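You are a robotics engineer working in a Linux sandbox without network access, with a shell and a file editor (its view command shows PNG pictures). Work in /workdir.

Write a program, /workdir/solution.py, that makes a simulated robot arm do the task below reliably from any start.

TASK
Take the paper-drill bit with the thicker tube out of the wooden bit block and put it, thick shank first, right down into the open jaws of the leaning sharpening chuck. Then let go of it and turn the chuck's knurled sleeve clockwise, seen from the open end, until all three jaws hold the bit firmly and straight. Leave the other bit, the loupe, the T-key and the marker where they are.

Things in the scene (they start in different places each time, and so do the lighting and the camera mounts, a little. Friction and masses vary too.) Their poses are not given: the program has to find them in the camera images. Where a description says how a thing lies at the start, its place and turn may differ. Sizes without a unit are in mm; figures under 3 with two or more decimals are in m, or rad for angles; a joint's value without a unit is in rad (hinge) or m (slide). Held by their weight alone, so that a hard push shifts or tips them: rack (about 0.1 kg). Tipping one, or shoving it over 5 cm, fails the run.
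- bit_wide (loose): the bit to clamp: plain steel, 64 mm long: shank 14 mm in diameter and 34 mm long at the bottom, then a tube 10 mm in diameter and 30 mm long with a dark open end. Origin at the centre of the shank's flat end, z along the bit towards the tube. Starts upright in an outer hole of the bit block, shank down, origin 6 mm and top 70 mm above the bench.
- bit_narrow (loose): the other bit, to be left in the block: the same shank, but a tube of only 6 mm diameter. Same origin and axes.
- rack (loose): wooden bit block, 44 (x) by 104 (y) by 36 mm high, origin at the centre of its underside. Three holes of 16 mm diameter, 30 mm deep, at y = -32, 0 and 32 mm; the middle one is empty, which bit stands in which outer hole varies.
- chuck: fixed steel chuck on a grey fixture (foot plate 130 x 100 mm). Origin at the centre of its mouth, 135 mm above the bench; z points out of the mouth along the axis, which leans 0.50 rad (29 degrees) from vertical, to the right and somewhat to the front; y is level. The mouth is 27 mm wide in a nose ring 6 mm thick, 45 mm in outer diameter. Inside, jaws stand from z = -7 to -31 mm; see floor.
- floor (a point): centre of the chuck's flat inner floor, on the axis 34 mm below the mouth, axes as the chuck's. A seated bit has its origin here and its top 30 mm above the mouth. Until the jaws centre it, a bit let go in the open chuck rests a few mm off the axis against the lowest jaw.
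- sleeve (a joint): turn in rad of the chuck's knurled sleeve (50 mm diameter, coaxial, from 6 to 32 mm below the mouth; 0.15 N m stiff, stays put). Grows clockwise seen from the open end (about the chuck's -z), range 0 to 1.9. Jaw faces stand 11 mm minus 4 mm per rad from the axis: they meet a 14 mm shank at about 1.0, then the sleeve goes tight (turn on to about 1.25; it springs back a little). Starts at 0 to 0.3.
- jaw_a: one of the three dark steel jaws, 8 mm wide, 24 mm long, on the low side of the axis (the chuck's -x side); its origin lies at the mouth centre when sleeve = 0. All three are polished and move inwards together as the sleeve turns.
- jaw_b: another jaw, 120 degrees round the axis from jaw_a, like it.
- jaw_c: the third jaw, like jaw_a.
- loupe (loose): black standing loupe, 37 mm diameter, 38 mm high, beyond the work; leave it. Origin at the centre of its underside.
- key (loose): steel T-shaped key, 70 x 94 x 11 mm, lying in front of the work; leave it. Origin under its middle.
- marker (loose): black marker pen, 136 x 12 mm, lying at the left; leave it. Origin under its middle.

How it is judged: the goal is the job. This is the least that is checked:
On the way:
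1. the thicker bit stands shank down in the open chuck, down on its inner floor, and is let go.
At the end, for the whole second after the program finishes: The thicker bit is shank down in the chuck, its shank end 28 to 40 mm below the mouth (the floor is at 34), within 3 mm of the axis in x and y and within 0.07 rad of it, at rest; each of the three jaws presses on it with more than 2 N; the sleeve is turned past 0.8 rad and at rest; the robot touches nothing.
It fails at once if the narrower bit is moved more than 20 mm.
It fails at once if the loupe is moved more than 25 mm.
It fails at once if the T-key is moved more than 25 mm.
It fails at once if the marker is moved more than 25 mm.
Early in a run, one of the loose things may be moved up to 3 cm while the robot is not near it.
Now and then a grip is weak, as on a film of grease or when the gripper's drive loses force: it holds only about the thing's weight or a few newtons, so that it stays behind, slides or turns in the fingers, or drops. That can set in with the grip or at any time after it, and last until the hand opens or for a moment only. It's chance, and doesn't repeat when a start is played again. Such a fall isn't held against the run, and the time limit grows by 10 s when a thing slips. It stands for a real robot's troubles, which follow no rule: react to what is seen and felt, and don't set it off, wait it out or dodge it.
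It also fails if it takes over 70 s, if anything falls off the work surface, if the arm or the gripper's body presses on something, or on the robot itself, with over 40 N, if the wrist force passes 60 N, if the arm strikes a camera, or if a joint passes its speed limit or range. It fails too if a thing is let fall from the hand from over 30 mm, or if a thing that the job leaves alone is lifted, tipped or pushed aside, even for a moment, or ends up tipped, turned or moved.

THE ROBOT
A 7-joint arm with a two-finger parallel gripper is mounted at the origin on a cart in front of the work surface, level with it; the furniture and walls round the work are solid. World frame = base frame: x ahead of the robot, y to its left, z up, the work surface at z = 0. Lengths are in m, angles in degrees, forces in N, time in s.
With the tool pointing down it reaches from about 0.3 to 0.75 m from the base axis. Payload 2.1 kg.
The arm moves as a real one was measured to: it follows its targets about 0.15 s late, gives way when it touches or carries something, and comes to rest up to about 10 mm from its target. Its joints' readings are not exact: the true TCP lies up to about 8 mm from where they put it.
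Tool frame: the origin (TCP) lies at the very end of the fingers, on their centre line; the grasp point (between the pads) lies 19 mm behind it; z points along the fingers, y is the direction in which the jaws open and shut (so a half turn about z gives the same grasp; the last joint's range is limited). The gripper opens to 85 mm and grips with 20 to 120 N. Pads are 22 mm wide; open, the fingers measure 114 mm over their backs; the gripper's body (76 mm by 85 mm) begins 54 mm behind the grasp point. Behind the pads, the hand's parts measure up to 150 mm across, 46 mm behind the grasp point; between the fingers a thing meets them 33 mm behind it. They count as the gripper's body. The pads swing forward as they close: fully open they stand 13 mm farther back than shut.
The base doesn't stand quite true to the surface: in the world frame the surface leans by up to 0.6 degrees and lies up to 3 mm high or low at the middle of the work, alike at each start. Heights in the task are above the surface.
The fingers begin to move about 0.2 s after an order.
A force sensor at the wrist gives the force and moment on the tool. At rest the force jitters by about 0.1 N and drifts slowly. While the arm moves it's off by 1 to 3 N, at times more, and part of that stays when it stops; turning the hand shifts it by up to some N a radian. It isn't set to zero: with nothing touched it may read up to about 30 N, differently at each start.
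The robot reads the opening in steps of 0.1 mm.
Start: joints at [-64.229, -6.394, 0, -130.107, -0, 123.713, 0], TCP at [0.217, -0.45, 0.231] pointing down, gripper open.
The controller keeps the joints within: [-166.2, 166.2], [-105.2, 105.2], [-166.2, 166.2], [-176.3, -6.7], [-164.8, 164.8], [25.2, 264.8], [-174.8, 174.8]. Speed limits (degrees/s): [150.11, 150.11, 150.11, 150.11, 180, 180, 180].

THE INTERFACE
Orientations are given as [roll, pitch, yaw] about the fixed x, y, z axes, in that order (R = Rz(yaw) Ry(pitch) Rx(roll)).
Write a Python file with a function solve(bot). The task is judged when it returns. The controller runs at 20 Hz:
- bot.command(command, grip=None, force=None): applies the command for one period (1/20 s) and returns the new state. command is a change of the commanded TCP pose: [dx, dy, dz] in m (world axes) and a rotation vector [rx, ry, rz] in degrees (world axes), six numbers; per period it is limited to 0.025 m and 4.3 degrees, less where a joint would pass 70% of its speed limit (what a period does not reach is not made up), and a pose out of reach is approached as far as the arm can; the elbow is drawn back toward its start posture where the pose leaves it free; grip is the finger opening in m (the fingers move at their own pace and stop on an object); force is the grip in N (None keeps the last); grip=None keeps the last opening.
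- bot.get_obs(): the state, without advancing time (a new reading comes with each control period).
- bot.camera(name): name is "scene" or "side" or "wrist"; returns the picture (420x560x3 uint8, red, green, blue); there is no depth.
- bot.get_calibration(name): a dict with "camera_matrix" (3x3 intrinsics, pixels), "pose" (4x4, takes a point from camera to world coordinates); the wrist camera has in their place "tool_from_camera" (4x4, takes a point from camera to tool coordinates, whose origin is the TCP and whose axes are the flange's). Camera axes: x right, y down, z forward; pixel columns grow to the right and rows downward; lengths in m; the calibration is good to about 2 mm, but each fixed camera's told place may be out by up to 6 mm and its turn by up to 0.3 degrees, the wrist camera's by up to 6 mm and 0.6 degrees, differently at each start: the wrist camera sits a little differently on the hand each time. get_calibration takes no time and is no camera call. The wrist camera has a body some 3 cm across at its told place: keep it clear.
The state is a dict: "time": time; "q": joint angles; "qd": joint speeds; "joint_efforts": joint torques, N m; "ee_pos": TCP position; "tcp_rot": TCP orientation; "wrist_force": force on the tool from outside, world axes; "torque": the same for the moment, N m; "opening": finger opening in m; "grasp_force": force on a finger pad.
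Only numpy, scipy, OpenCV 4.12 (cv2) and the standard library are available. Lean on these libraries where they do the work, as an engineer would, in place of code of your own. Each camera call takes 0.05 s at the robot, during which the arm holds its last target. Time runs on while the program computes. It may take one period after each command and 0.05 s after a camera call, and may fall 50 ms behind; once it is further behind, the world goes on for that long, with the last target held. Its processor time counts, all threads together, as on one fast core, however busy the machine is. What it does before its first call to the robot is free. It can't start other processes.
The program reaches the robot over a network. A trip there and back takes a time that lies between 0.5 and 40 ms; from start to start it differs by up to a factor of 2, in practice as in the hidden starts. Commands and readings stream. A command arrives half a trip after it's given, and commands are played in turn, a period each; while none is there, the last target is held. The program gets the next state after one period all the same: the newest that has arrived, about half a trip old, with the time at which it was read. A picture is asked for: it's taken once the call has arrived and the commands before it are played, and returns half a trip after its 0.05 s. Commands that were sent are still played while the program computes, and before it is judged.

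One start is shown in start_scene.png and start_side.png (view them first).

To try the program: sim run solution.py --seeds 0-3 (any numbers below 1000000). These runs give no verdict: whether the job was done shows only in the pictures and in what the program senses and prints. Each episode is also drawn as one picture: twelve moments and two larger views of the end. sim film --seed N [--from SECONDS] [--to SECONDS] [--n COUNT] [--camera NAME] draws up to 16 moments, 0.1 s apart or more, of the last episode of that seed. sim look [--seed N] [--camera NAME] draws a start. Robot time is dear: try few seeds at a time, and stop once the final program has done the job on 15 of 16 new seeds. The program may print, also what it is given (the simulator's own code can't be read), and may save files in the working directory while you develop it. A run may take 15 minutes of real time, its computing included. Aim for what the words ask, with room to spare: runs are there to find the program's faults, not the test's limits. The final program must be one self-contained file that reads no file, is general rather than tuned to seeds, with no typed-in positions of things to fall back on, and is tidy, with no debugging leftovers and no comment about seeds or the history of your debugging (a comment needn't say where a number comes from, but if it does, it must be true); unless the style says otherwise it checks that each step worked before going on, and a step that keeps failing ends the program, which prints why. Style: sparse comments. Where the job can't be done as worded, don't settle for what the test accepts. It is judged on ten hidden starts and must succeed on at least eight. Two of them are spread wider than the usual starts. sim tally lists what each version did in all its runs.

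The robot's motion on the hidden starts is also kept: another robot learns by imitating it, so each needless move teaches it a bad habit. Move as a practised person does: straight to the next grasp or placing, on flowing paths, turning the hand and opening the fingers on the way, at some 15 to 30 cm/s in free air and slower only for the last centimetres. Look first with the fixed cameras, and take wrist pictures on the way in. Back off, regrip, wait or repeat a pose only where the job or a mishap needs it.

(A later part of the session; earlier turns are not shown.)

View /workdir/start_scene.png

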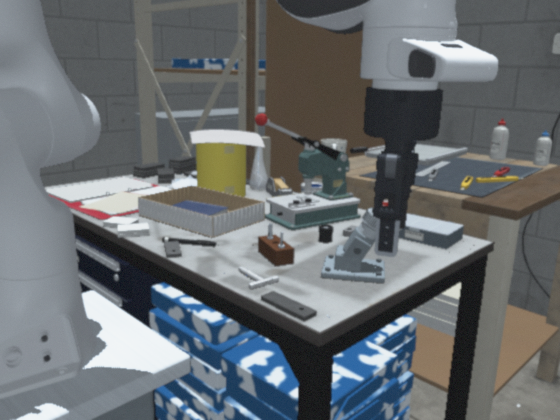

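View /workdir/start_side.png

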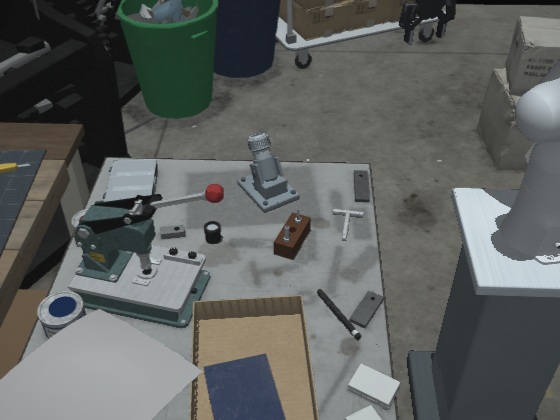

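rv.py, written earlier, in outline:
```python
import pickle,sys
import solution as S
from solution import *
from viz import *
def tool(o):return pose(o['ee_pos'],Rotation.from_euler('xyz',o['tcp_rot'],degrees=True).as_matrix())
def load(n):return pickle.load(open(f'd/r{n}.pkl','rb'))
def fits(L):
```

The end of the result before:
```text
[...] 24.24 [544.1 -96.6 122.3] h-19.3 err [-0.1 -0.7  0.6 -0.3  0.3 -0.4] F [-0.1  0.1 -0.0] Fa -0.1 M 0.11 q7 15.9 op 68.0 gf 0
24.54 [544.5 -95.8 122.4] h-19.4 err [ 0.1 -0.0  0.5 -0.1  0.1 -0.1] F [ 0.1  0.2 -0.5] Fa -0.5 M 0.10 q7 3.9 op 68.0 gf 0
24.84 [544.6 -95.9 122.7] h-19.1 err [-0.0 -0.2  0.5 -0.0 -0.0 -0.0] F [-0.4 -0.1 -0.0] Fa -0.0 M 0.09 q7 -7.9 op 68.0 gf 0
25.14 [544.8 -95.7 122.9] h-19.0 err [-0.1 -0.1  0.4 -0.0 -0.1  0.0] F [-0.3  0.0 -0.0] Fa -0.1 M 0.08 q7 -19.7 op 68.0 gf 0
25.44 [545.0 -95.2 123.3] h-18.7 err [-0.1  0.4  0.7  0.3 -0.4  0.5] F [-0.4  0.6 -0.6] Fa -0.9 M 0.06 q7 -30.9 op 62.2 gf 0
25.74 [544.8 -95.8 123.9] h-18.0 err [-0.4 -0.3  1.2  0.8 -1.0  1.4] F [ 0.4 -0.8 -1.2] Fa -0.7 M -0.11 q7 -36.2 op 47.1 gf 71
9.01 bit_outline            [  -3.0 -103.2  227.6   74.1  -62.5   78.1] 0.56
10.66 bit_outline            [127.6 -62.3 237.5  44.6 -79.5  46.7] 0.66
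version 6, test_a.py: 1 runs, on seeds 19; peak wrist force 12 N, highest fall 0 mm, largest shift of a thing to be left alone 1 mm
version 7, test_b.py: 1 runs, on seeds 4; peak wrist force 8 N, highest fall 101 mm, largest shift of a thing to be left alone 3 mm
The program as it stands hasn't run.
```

```bash
cd /workdir; python3 - <<'E'
from rv import *
L=load('806819');out=[]
for k in(-2,-1):
    i=len(L['pics'])+k;n,im,a,b=L['pics'][i];Fs=sorted([F for F in L['fits'] if F[0]==i],key=lambda F:-F[-1])
    for F in Fs:print(F[7][:3,3]*1e3,F[7][:3,2]*100,'%.2f'%F[-1])
    v=View(im,F[3],F[4]);v.clear=F[5];out+=[draw(im,v,[(bit_outline,F[7],'all') for F in Fs],420,700),draw(im,v,[(bit_outline,Fs[0][7],'all')],110,700)]
sheet(out,2);print(L['job']['chuck'],L['job']['rack'][:3,3]*1e3)
E
```

View /workdir/m1.png

```text
[527.0  84.4  10.9] [-20.1 -97.8   4.8] 0.56
[562.1 -55.4  14.7] [98.6 15.5  6.7] 0.49
[561.7 -54.3   8.6] [95.2 29.9  6.1] 0.42
[ 445.3 -116.4    2.4] [100.0   1.4  -1.1] 0.42
[689.9  62.6   6.1] [-26.3  96.4   2.2] 0.35
[542.9 173.4  10.6] [14.6 98.9  0.1] 0.33
[537.5 -37.6   3.3] [ 34.3 -93.9   3.8] 0.66
[384.9 -77.4   7.9] [-22.7 -97.3  -4.5] 0.57
[537.9 -62.6  13.1] [-98.6 -16.0  -4.2] 0.47
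[518.8 -46.3  17.7] [ 55.6 -83.1   1.5] 0.45
[ 401.4 -221.4   11.5] [99.8 -2.2  6.2] 0.43
[536.2 -41.8  15.9] [99.2 12.7  0.1] 0.43
[[ 0.2  1.0 -0.0  0.5]
 [-1.0  0.2 -0.0 -0.1]
 [-0.0  0.0  1.0  0.1]
 [ 0.0  0.0  0.0  1.0]] [526.8 126.3  40.7]
```

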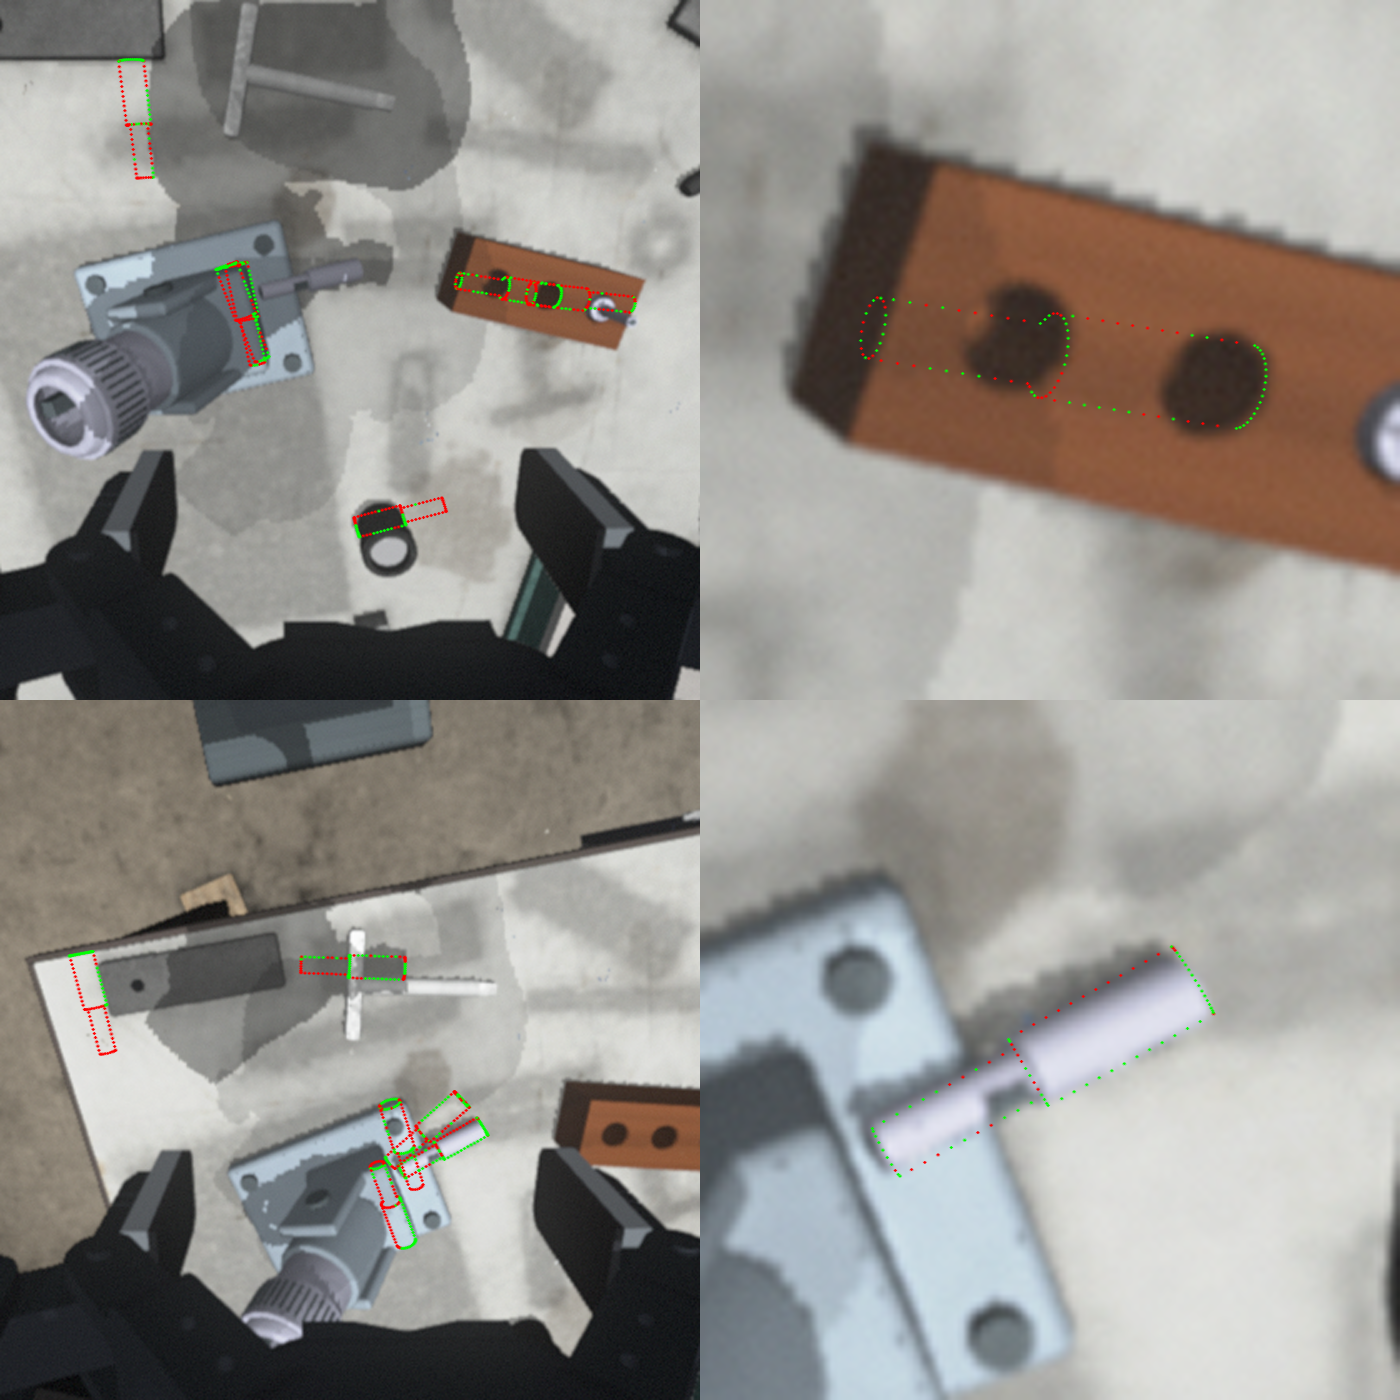

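```bash
cd /workdir; cat > f_drop2.py <<'E'

# fault: the bit falls out in the first carry; only look for it
_c=_Proxy.command
def _cmd(s,c,grip=None,force=None):
    a=_J[0].arm; t=[m[1] for m in _LOG['marks'] if m[0]=='carry']
    if t and WHEN<a.time-t[0]<WHEN+.25: grip=.016
    return _c(s,c,grip,force)
_Proxy.command=_cmd
E
cat > f_look.py <<'E'
_sf=Job.see_fallen
def _s(self,*a):
    self.wrist_view(); self.picture('side'); _LOG.setdefault('look',[]).append((len(_LOG['pics'])-2,a,self.arm.tcp@self.mount))
    if len(_LOG['look'])==2: raise Failure('enough')
Job.see_fallen=_s
E
i=0; for a in "0.55 3" "0.95 9" "1.9 7" "0.7 6"; do set -- $a; (cat dev.py; echo "WHEN=$1"; cat f_drop2.py f_look.py) > test_c.py; sim run test_c.py --seeds $2 | grep -v peaks; done
```

```text
seed 3: ran (10.09 s, 0.52 s of it while the program computed)
  printed:
    Recovering: the bit slipped out of the fingers
    Traceback (most recent call last):
      File "/workdir/test_c.py", line 922, in solve
        try: _solve(_Proxy(bot))
             ~~~~~~^^^^^^^^^^^^^
      File "/workdir/test_c.py", line 889, in solve
        Job(bot).run()
        ~~~~~~~~~~~~^^
      File "/workdir/test_c.py", line 480, in run
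        fetch()
        ~~~~~^^
      File "/workdir/test_c.py", line 913, in g
        _LOG['marks'].append((n,self.arm.time,len(_LOG['obs']))); return f(self,*a,**k)
                                                                         ~^^^^^^^^^^^^^
      File "/workdir/test_c.py", line 738, in pick_from_bench
        lean = max(np.radians((72, 64, 84)), key=lambda a: min(self.room(hand(a)), .015))
      File "/workdir/test_c.py", line 738, in <lambda>
        lean = max(np.radians((72, 64, 84)), key=lambda a: min(self.room(hand(a)), .015))
                                                                         ~~~~^^^
      File "/workdir/test_c.py", line 724, in hand
        along = np.arctan2(self.fallen[1, 2], self.fallen[0, 2])
                           ^^^^^^^^^^^
    AttributeError: 'Job' object has no attribute 'fallen'
    
    log 635072 pick_from_rack@0.1 close@4.9 carry@6.1 pick_from_bench@7.6 find_fallen@7.6
seed 3 drawn, picture: /workdir/pics/film_16_3.png
1 run
seed 9: ran (9.9 s, 0.73 s of it while the program computed)
  printed:
    Recovering: the bit slipped out of the fingers
    Traceback (most recent call last):
      File "/workdir/test_c.py", line 922, in solve
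        try: _solve(_Proxy(bot))
             ~~~~~~^^^^^^^^^^^^^
      File "/workdir/test_c.py", line 889, in solve
        Job(bot).run()
        ~~~~~~~~~~~~^^
      File "/workdir/test_c.py", line 480, in run
        fetch()
        ~~~~~^^
      File "/workdir/test_c.py", line 913, in g
        _LOG['marks'].append((n,self.arm.time,len(_LOG['obs']))); return f(self,*a,**k)
                                                                         ~^^^^^^^^^^^^^
      File "/workdir/test_c.py", line 738, in pick_from_bench
        lean = max(np.radians((72, 64, 84)), key=lambda a: min(self.room(hand(a)), .015))
      File "/workdir/test_c.py", line 738, in <lambda>
        lean = max(np.radians((72, 64, 84)), key=lambda a: min(self.room(hand(a)), .015))
                                                                         ~~~~^^^
      File "/workdir/test_c.py", line 724, in hand
        along = np.arctan2(self.fallen[1, 2], self.fallen[0, 2])
                           ^^^^^^^^^^^
    AttributeError: 'Job' object has no attribute 'fallen'
    
    log 098301 pick_from_rack@0.1 close@4.5 carry@5.7 pick_from_bench@7.5 find_fallen@7.5
seed 9 drawn, picture: /workdir/pics/film_17_9.png
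1 run
seed 7: ran (20.86 s, 1.52 s of it while the program computed)
  printed:
    Recovering: the bit slipped out of the fingers
    tip (np.float64(-0.03419200275786446), np.float64(0.0011331586995537812)) 14.9583
    turned 1.0005102722348214 0.7075182297627112
    final [-0.00043193  0.00031175  0.03085549]
    Done: the bit is clamped.
    log 889388 pick_from_rack@0.1 close@5.8 carry@7.0 pick_from_rack@8.1 close@9.3 carry@10.4 insert@12.3 release@15.0 tighten@15.2 close@16.1 turn_sleeve@16.5 withdraw@18.6
seed 7 drawn, picture: /workdir/pics/film_18_7.png
1 run
seed 6: ran (9.87 s, 0.61 s of it while the program computed)
  printed:
    Recovering: the bit slipped out of the fingers
    Traceback (most recent call last):
      File "/workdir/test_c.py", line 922, in solve
        try: _solve(_Proxy(bot))
             ~~~~~~^^^^^^^^^^^^^
      File "/workdir/test_c.py", line 889, in solve
        Job(bot).run()
        ~~~~~~~~~~~~^^
      File "/workdir/test_c.py", line 480, in run
        fetch()
        ~~~~~^^
      File "/workdir/test_c.py", line 913, in g
        _LOG['marks'].append((n,self.arm.time,len(_LOG['obs']))); return f(self,*a,**k)
                                                                         ~^^^^^^^^^^^^^
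      File "/workdir/test_c.py", line 738, in pick_from_bench
        lean = max(np.radians((72, 64, 84)), key=lambda a: min(self.room(hand(a)), .015))
      File "/workdir/test_c.py", line 738, in <lambda>
        lean = max(np.radians((72, 64, 84)), key=lambda a: min(self.room(hand(a)), .015))
                                                                         ~~~~^^^
      File "/workdir/test_c.py", line 724, in hand
        along = np.arctan2(self.fallen[1, 2], self.fallen[0, 2])
                           ^^^^^^^^^^^
    AttributeError: 'Job' object has no attribute 'fallen'
    
    log 656712 pick_from_rack@0.1 close@4.8 carry@5.9 pick_from_bench@7.5 find_fallen@7.5
seed 6 drawn, picture: /workdir/pics/film_19_6.png
1 run
```

```bash
cd /workdir; python3 rv.py 889388 5.9 9.9 2; python3 - <<'E'
from rv import *
out=[]
for n in '635072','098301','656712':
    L=load(n);i=L['look'][0][0];s0=[p for p in L['pics'] if p[0]=='side']
    d=cv2.absdiff(s0[0][1],s0[1][1])*3
    out+=[L['pics'][i][1][...,::-1],cv2.resize(s0[1][1][130:340,150:430,::-1],None,fx=2,fy=2),cv2.resize(d[130:340,150:430,::-1],None,fx=2,fy=2)]
sheet(out,3)
E
```

View /workdir/m1.png

```text
5.93 [646.2  69.0  56.7] h-171.2 err [ 1.4 -6.0  1.1 -0.5 -0.0 -0.0] F [-1.0 -0.7 -0.1] Fa 0.0 M -0.30 q7 20.5 op 36.0 gf 0
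6.03 [645.4  73.6  55.1] h-174.8 err [ 0.4 -1.4  0.0 -0.4  0.0  0.3] F [-0.9  0.4 -0.0] Fa -0.3 M -0.26 q7 20.5 op 36.0 gf 0
6.13 [644.6  77.7  53.7] h-177.9 err [-0.4  2.6 -1.1 -0.1  0.1  0.3] F [-1.1  1.4 -0.5] Fa -1.2 M -0.24 q7 20.5 op 22.7 gf 0
6.23 [645.4  74.9  53.8] h-176.4 err [ 0.4 -0.2 -0.9 -0.1  0.0  0.1] F [-1.7  1.2  1.4] Fa 0.4 M -0.19 q7 20.1 op 8.4 gf 42
6.33 [646.1  72.2  53.9] h-175.1 err [ 1.0 -2.9 -0.8 -0.1 -0.0  0.1] F [-0.9 -0.2 -0.3] Fa -0.3 M -0.29 q7 19.6 op 8.4 gf 40
6.43 [646.0  74.8  54.0] h-176.2 err [ 0.9 -0.3 -1.0  0.0 -0.0  0.2] F [-0.8 -0.0 -0.5] Fa -0.6 M -0.36 q7 19.5 op 8.4 gf 40
6.53 [646.1  77.3  55.1] h-176.2 err [ 1.1  2.2 -1.0  0.1 -0.1  0.2] F [-1.2  0.7 -1.0] Fa -1.4 M -0.31 q7 19.4 op 9.6 gf 9
6.63 [647.1  75.6  58.2] h-172.6 err [ 2.0  0.5 -0.2  0.0 -0.2  0.1] F [-0.5  0.5 -0.2] Fa -0.5 M -0.27 q7 18.9 op 9.6 gf 8
6.73 [647.4  73.9  62.6] h-167.9 err [ 2.4 -1.2  0.4 -0.0 -0.2  0.0] F [-1.2 -0.5 -0.9] Fa -0.8 M -0.31 q7 18.3 op 9.6 gf 8
6.83 [646.8  75.6  67.4] h-164.5 err [ 1.7  0.6  0.3  0.0 -0.1  0.1] F [-0.8 -0.4 -0.9] Fa -0.8 M -0.32 q7 17.9 op 9.6 gf 8
6.93 [645.9  77.2  72.6] h-160.7 err [ 0.8  2.1 -0.0  0.0 -0.0  0.1] F [-1.2  0.4 -0.9] Fa -1.2 M -0.31 q7 17.6 op 9.6 gf 7
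7.03 [646.0  75.5  78.6] h-154.7 err [ 0.9  0.4  0.1 -0.0 -0.0  0.0] F [-1.5  0.8 -0.4] Fa -1.0 M -0.29 q7 17.0 op 9.0 gf 6
7.13 [646.3  73.7  85.2] h-147.9 err [ 0.1 -0.6  3.5 -0.0 -0.0 -0.0] F [-1.0  0.0 -0.2] Fa -0.4 M -0.29 q7 16.4 op 0.1 gf 0
7.23 [645.8  74.0  90.5] h-143.4 err [-0.4 -0.3  8.8 -0.0 -0.1  0.0] F [-0.9  0.4  2.5] Fa 1.9 M -0.23 q7 16.2 op 0.0 gf 0
7.33 [641.6  73.4  84.9] h-148.9 err [-4.6 -0.9  3.1 -0.2  0.4  0.1] F [-0.7  0.8  0.2] Fa -0.2 M -0.29 q7 16.2 op 6.0 gf 0
7.43 [640.7  73.4  77.2] h-155.8 err [-5.5 -0.9 -4.6 -0.1  0.5  0.0] F [-1.5  0.0 -1.1] Fa -1.3 M -0.30 q7 16.1 op 20.7 gf 0
7.53 [645.1  73.5  77.3] h-155.1 err [-1.1 -0.8 -4.6  0.1 -0.1 -0.0] F [-1.4  0.3 -1.2] Fa -1.4 M -0.33 q7 15.9 op 35.1 gf 0
7.63 [650.5  74.1  83.1] h-149.3 err [ 4.6 -0.2  0.2  0.1 -0.6  0.0] F [ 0.4  0.6 -0.0] Fa -0.2 M -0.24 q7 15.7 op 36.0 gf 0
7.73 [648.4  74.6  86.6] h-146.8 err [ 3.3  0.3  1.0 -0.0 -0.3 -0.0] F [0.1 0.5 0.0] Fa -0.2 M -0.26 q7 15.6 op 36.0 gf 0
7.83 [644.1  75.1  88.7] h-145.8 err [ 0.2  0.8 -1.1 -0.0 -0.0 -0.0] F [-0.9  0.6 -0.8] Fa -1.2 M -0.29 q7 15.4 op 36.0 gf 0
7.93 [643.5  75.0  93.5] h-141.6 err [ 1.0  0.7 -1.1  0.0 -0.2  0.0] F [-1.0  0.4 -0.7] Fa -0.9 M -0.29 q7 15.1 op 36.0 gf 0
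8.03 [643.2  74.3  99.3] h-136.2 err [ 2.0 -0.0  0.3 -0.1 -0.2 -0.0] F [-0.7 -0.1  0.4] Fa 0.3 M -0.28 q7 14.8 op 36.0 gf 0
8.19 [640.6  74.4 102.6] h-133.8 err [ 0.4  0.0 -0.0 -0.1 -0.0 -0.0] F [-1.1  0.5  0.0] Fa -0.4 M -0.29 q7 14.6 op 36.0 gf 0
8.34 [638.4  74.1 100.8] h-135.6 err [-1.2 -0.5 -1.4 -0.1  0.2 -0.0] F [-0.5  0.2 -0.2] Fa -0.4 M -0.28 q7 14.4 op 36.0 gf 0
8.44 [636.9  74.1  98.8] h-137.6 err [-2.2 -0.9 -0.6 -0.1  0.2 -0.1] F [-0.8  0.6  0.3] Fa -0.1 M -0.27 q7 14.4 op 36.0 gf 0
8.54 [636.0  74.7  95.1] h-141.4 err [-2.7 -0.7  0.2 -0.1  0.1  0.0] F [-1.5  0.4  0.4] Fa -0.1 M -0.29 q7 14.4 op 36.0 gf 0
8.69 [636.2  76.8  85.3] h-150.9 err [-2.6  0.6 -0.7 -0.3  0.0  0.3] F [-0.9  0.5 -0.4] Fa -0.7 M -0.28 q7 14.4 op 36.0 gf 0
8.79 [638.4  77.0  79.5] h-155.7 err [-1.2  0.5 -0.4 -0.3 -0.0  0.4] F [-1.5  0.3 -0.0] Fa -0.4 M -0.27 q7 14.4 op 36.0 gf 0
8.89 [641.3  75.8  75.1] h-158.7 err [ 0.4 -0.7  1.0 -0.3 -0.0  0.2] F [-0.4  0.1  0.2] Fa 0.1 M -0.26 q7 14.4 op 36.0 gf 0
8.99 [642.4  75.9  68.9] h-164.0 err [ 0.1 -0.8  0.5 -0.3  0.0  0.2] F [-0.5  0.7  0.2] Fa -0.2 M -0.28 q7 14.4 op 36.0 gf 0
9.09 [642.9  77.0  62.6] h-170.0 err [-0.7  0.3 -0.8 -0.3  0.0  0.4] F [-0.9  0.6 -0.7] Fa -1.0 M -0.28 q7 14.4 op 36.0 gf 0
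9.19 [644.5  77.1  58.9] h-173.0 err [-0.2  0.4 -0.6 -0.2  0.0  0.3] F [-0.6  0.8 -0.5] Fa -0.9 M -0.26 q7 14.4 op 22.7 gf 0
9.29 [645.8  76.1  57.4] h-173.7 err [ 0.5 -0.6  0.4 -0.0  0.0 -0.1] F [-0.7  0.1 -0.2] Fa -0.3 M -0.26 q7 14.4 op 16.0 gf 0
9.39 [645.7  76.0  56.2] h-174.8 err [-0.0 -0.7  0.5  0.2  0.1 -0.4] F [-1.1  0.5  0.0] Fa -0.4 M -0.27 q7 14.4 op 21.9 gf 0
9.49 [645.5  76.2  55.2] h-175.8 err [-0.3 -0.6 -0.0  0.2  0.1 -0.5] F [-1.0  0.3  0.3] Fa -0.1 M -0.27 q7 14.4 op 35.5 gf 0
9.59 [645.6  76.2  54.5] h-176.4 err [-0.3 -0.5 -0.4  0.2  0.1 -0.5] F [-0.9  0.6 -0.1] Fa -0.5 M -0.27 q7 14.4 op 22.7 gf 0
9.69 [645.7  76.2  54.5] h-176.3 err [-0.2 -0.5 -0.3  0.2  0.1 -0.3] F [-1.5  0.3  2.2] Fa 1.6 M -0.29 q7 14.3 op 8.4 gf 42
9.79 [645.8  76.4  54.6] h-176.3 err [-0.1 -0.4 -0.2  0.2  0.1 -0.2] F [-0.9  0.3 -0.1] Fa -0.4 M -0.30 q7 14.1 op 8.4 gf 40
9.89 [645.8  76.6  54.7] h-176.4 err [-0.1 -0.1 -0.4  0.2  0.1 -0.1] F [-0.9  0.2 -0.4] Fa -0.6 M -0.31 q7 14.1 op 8.4 gf 40
```

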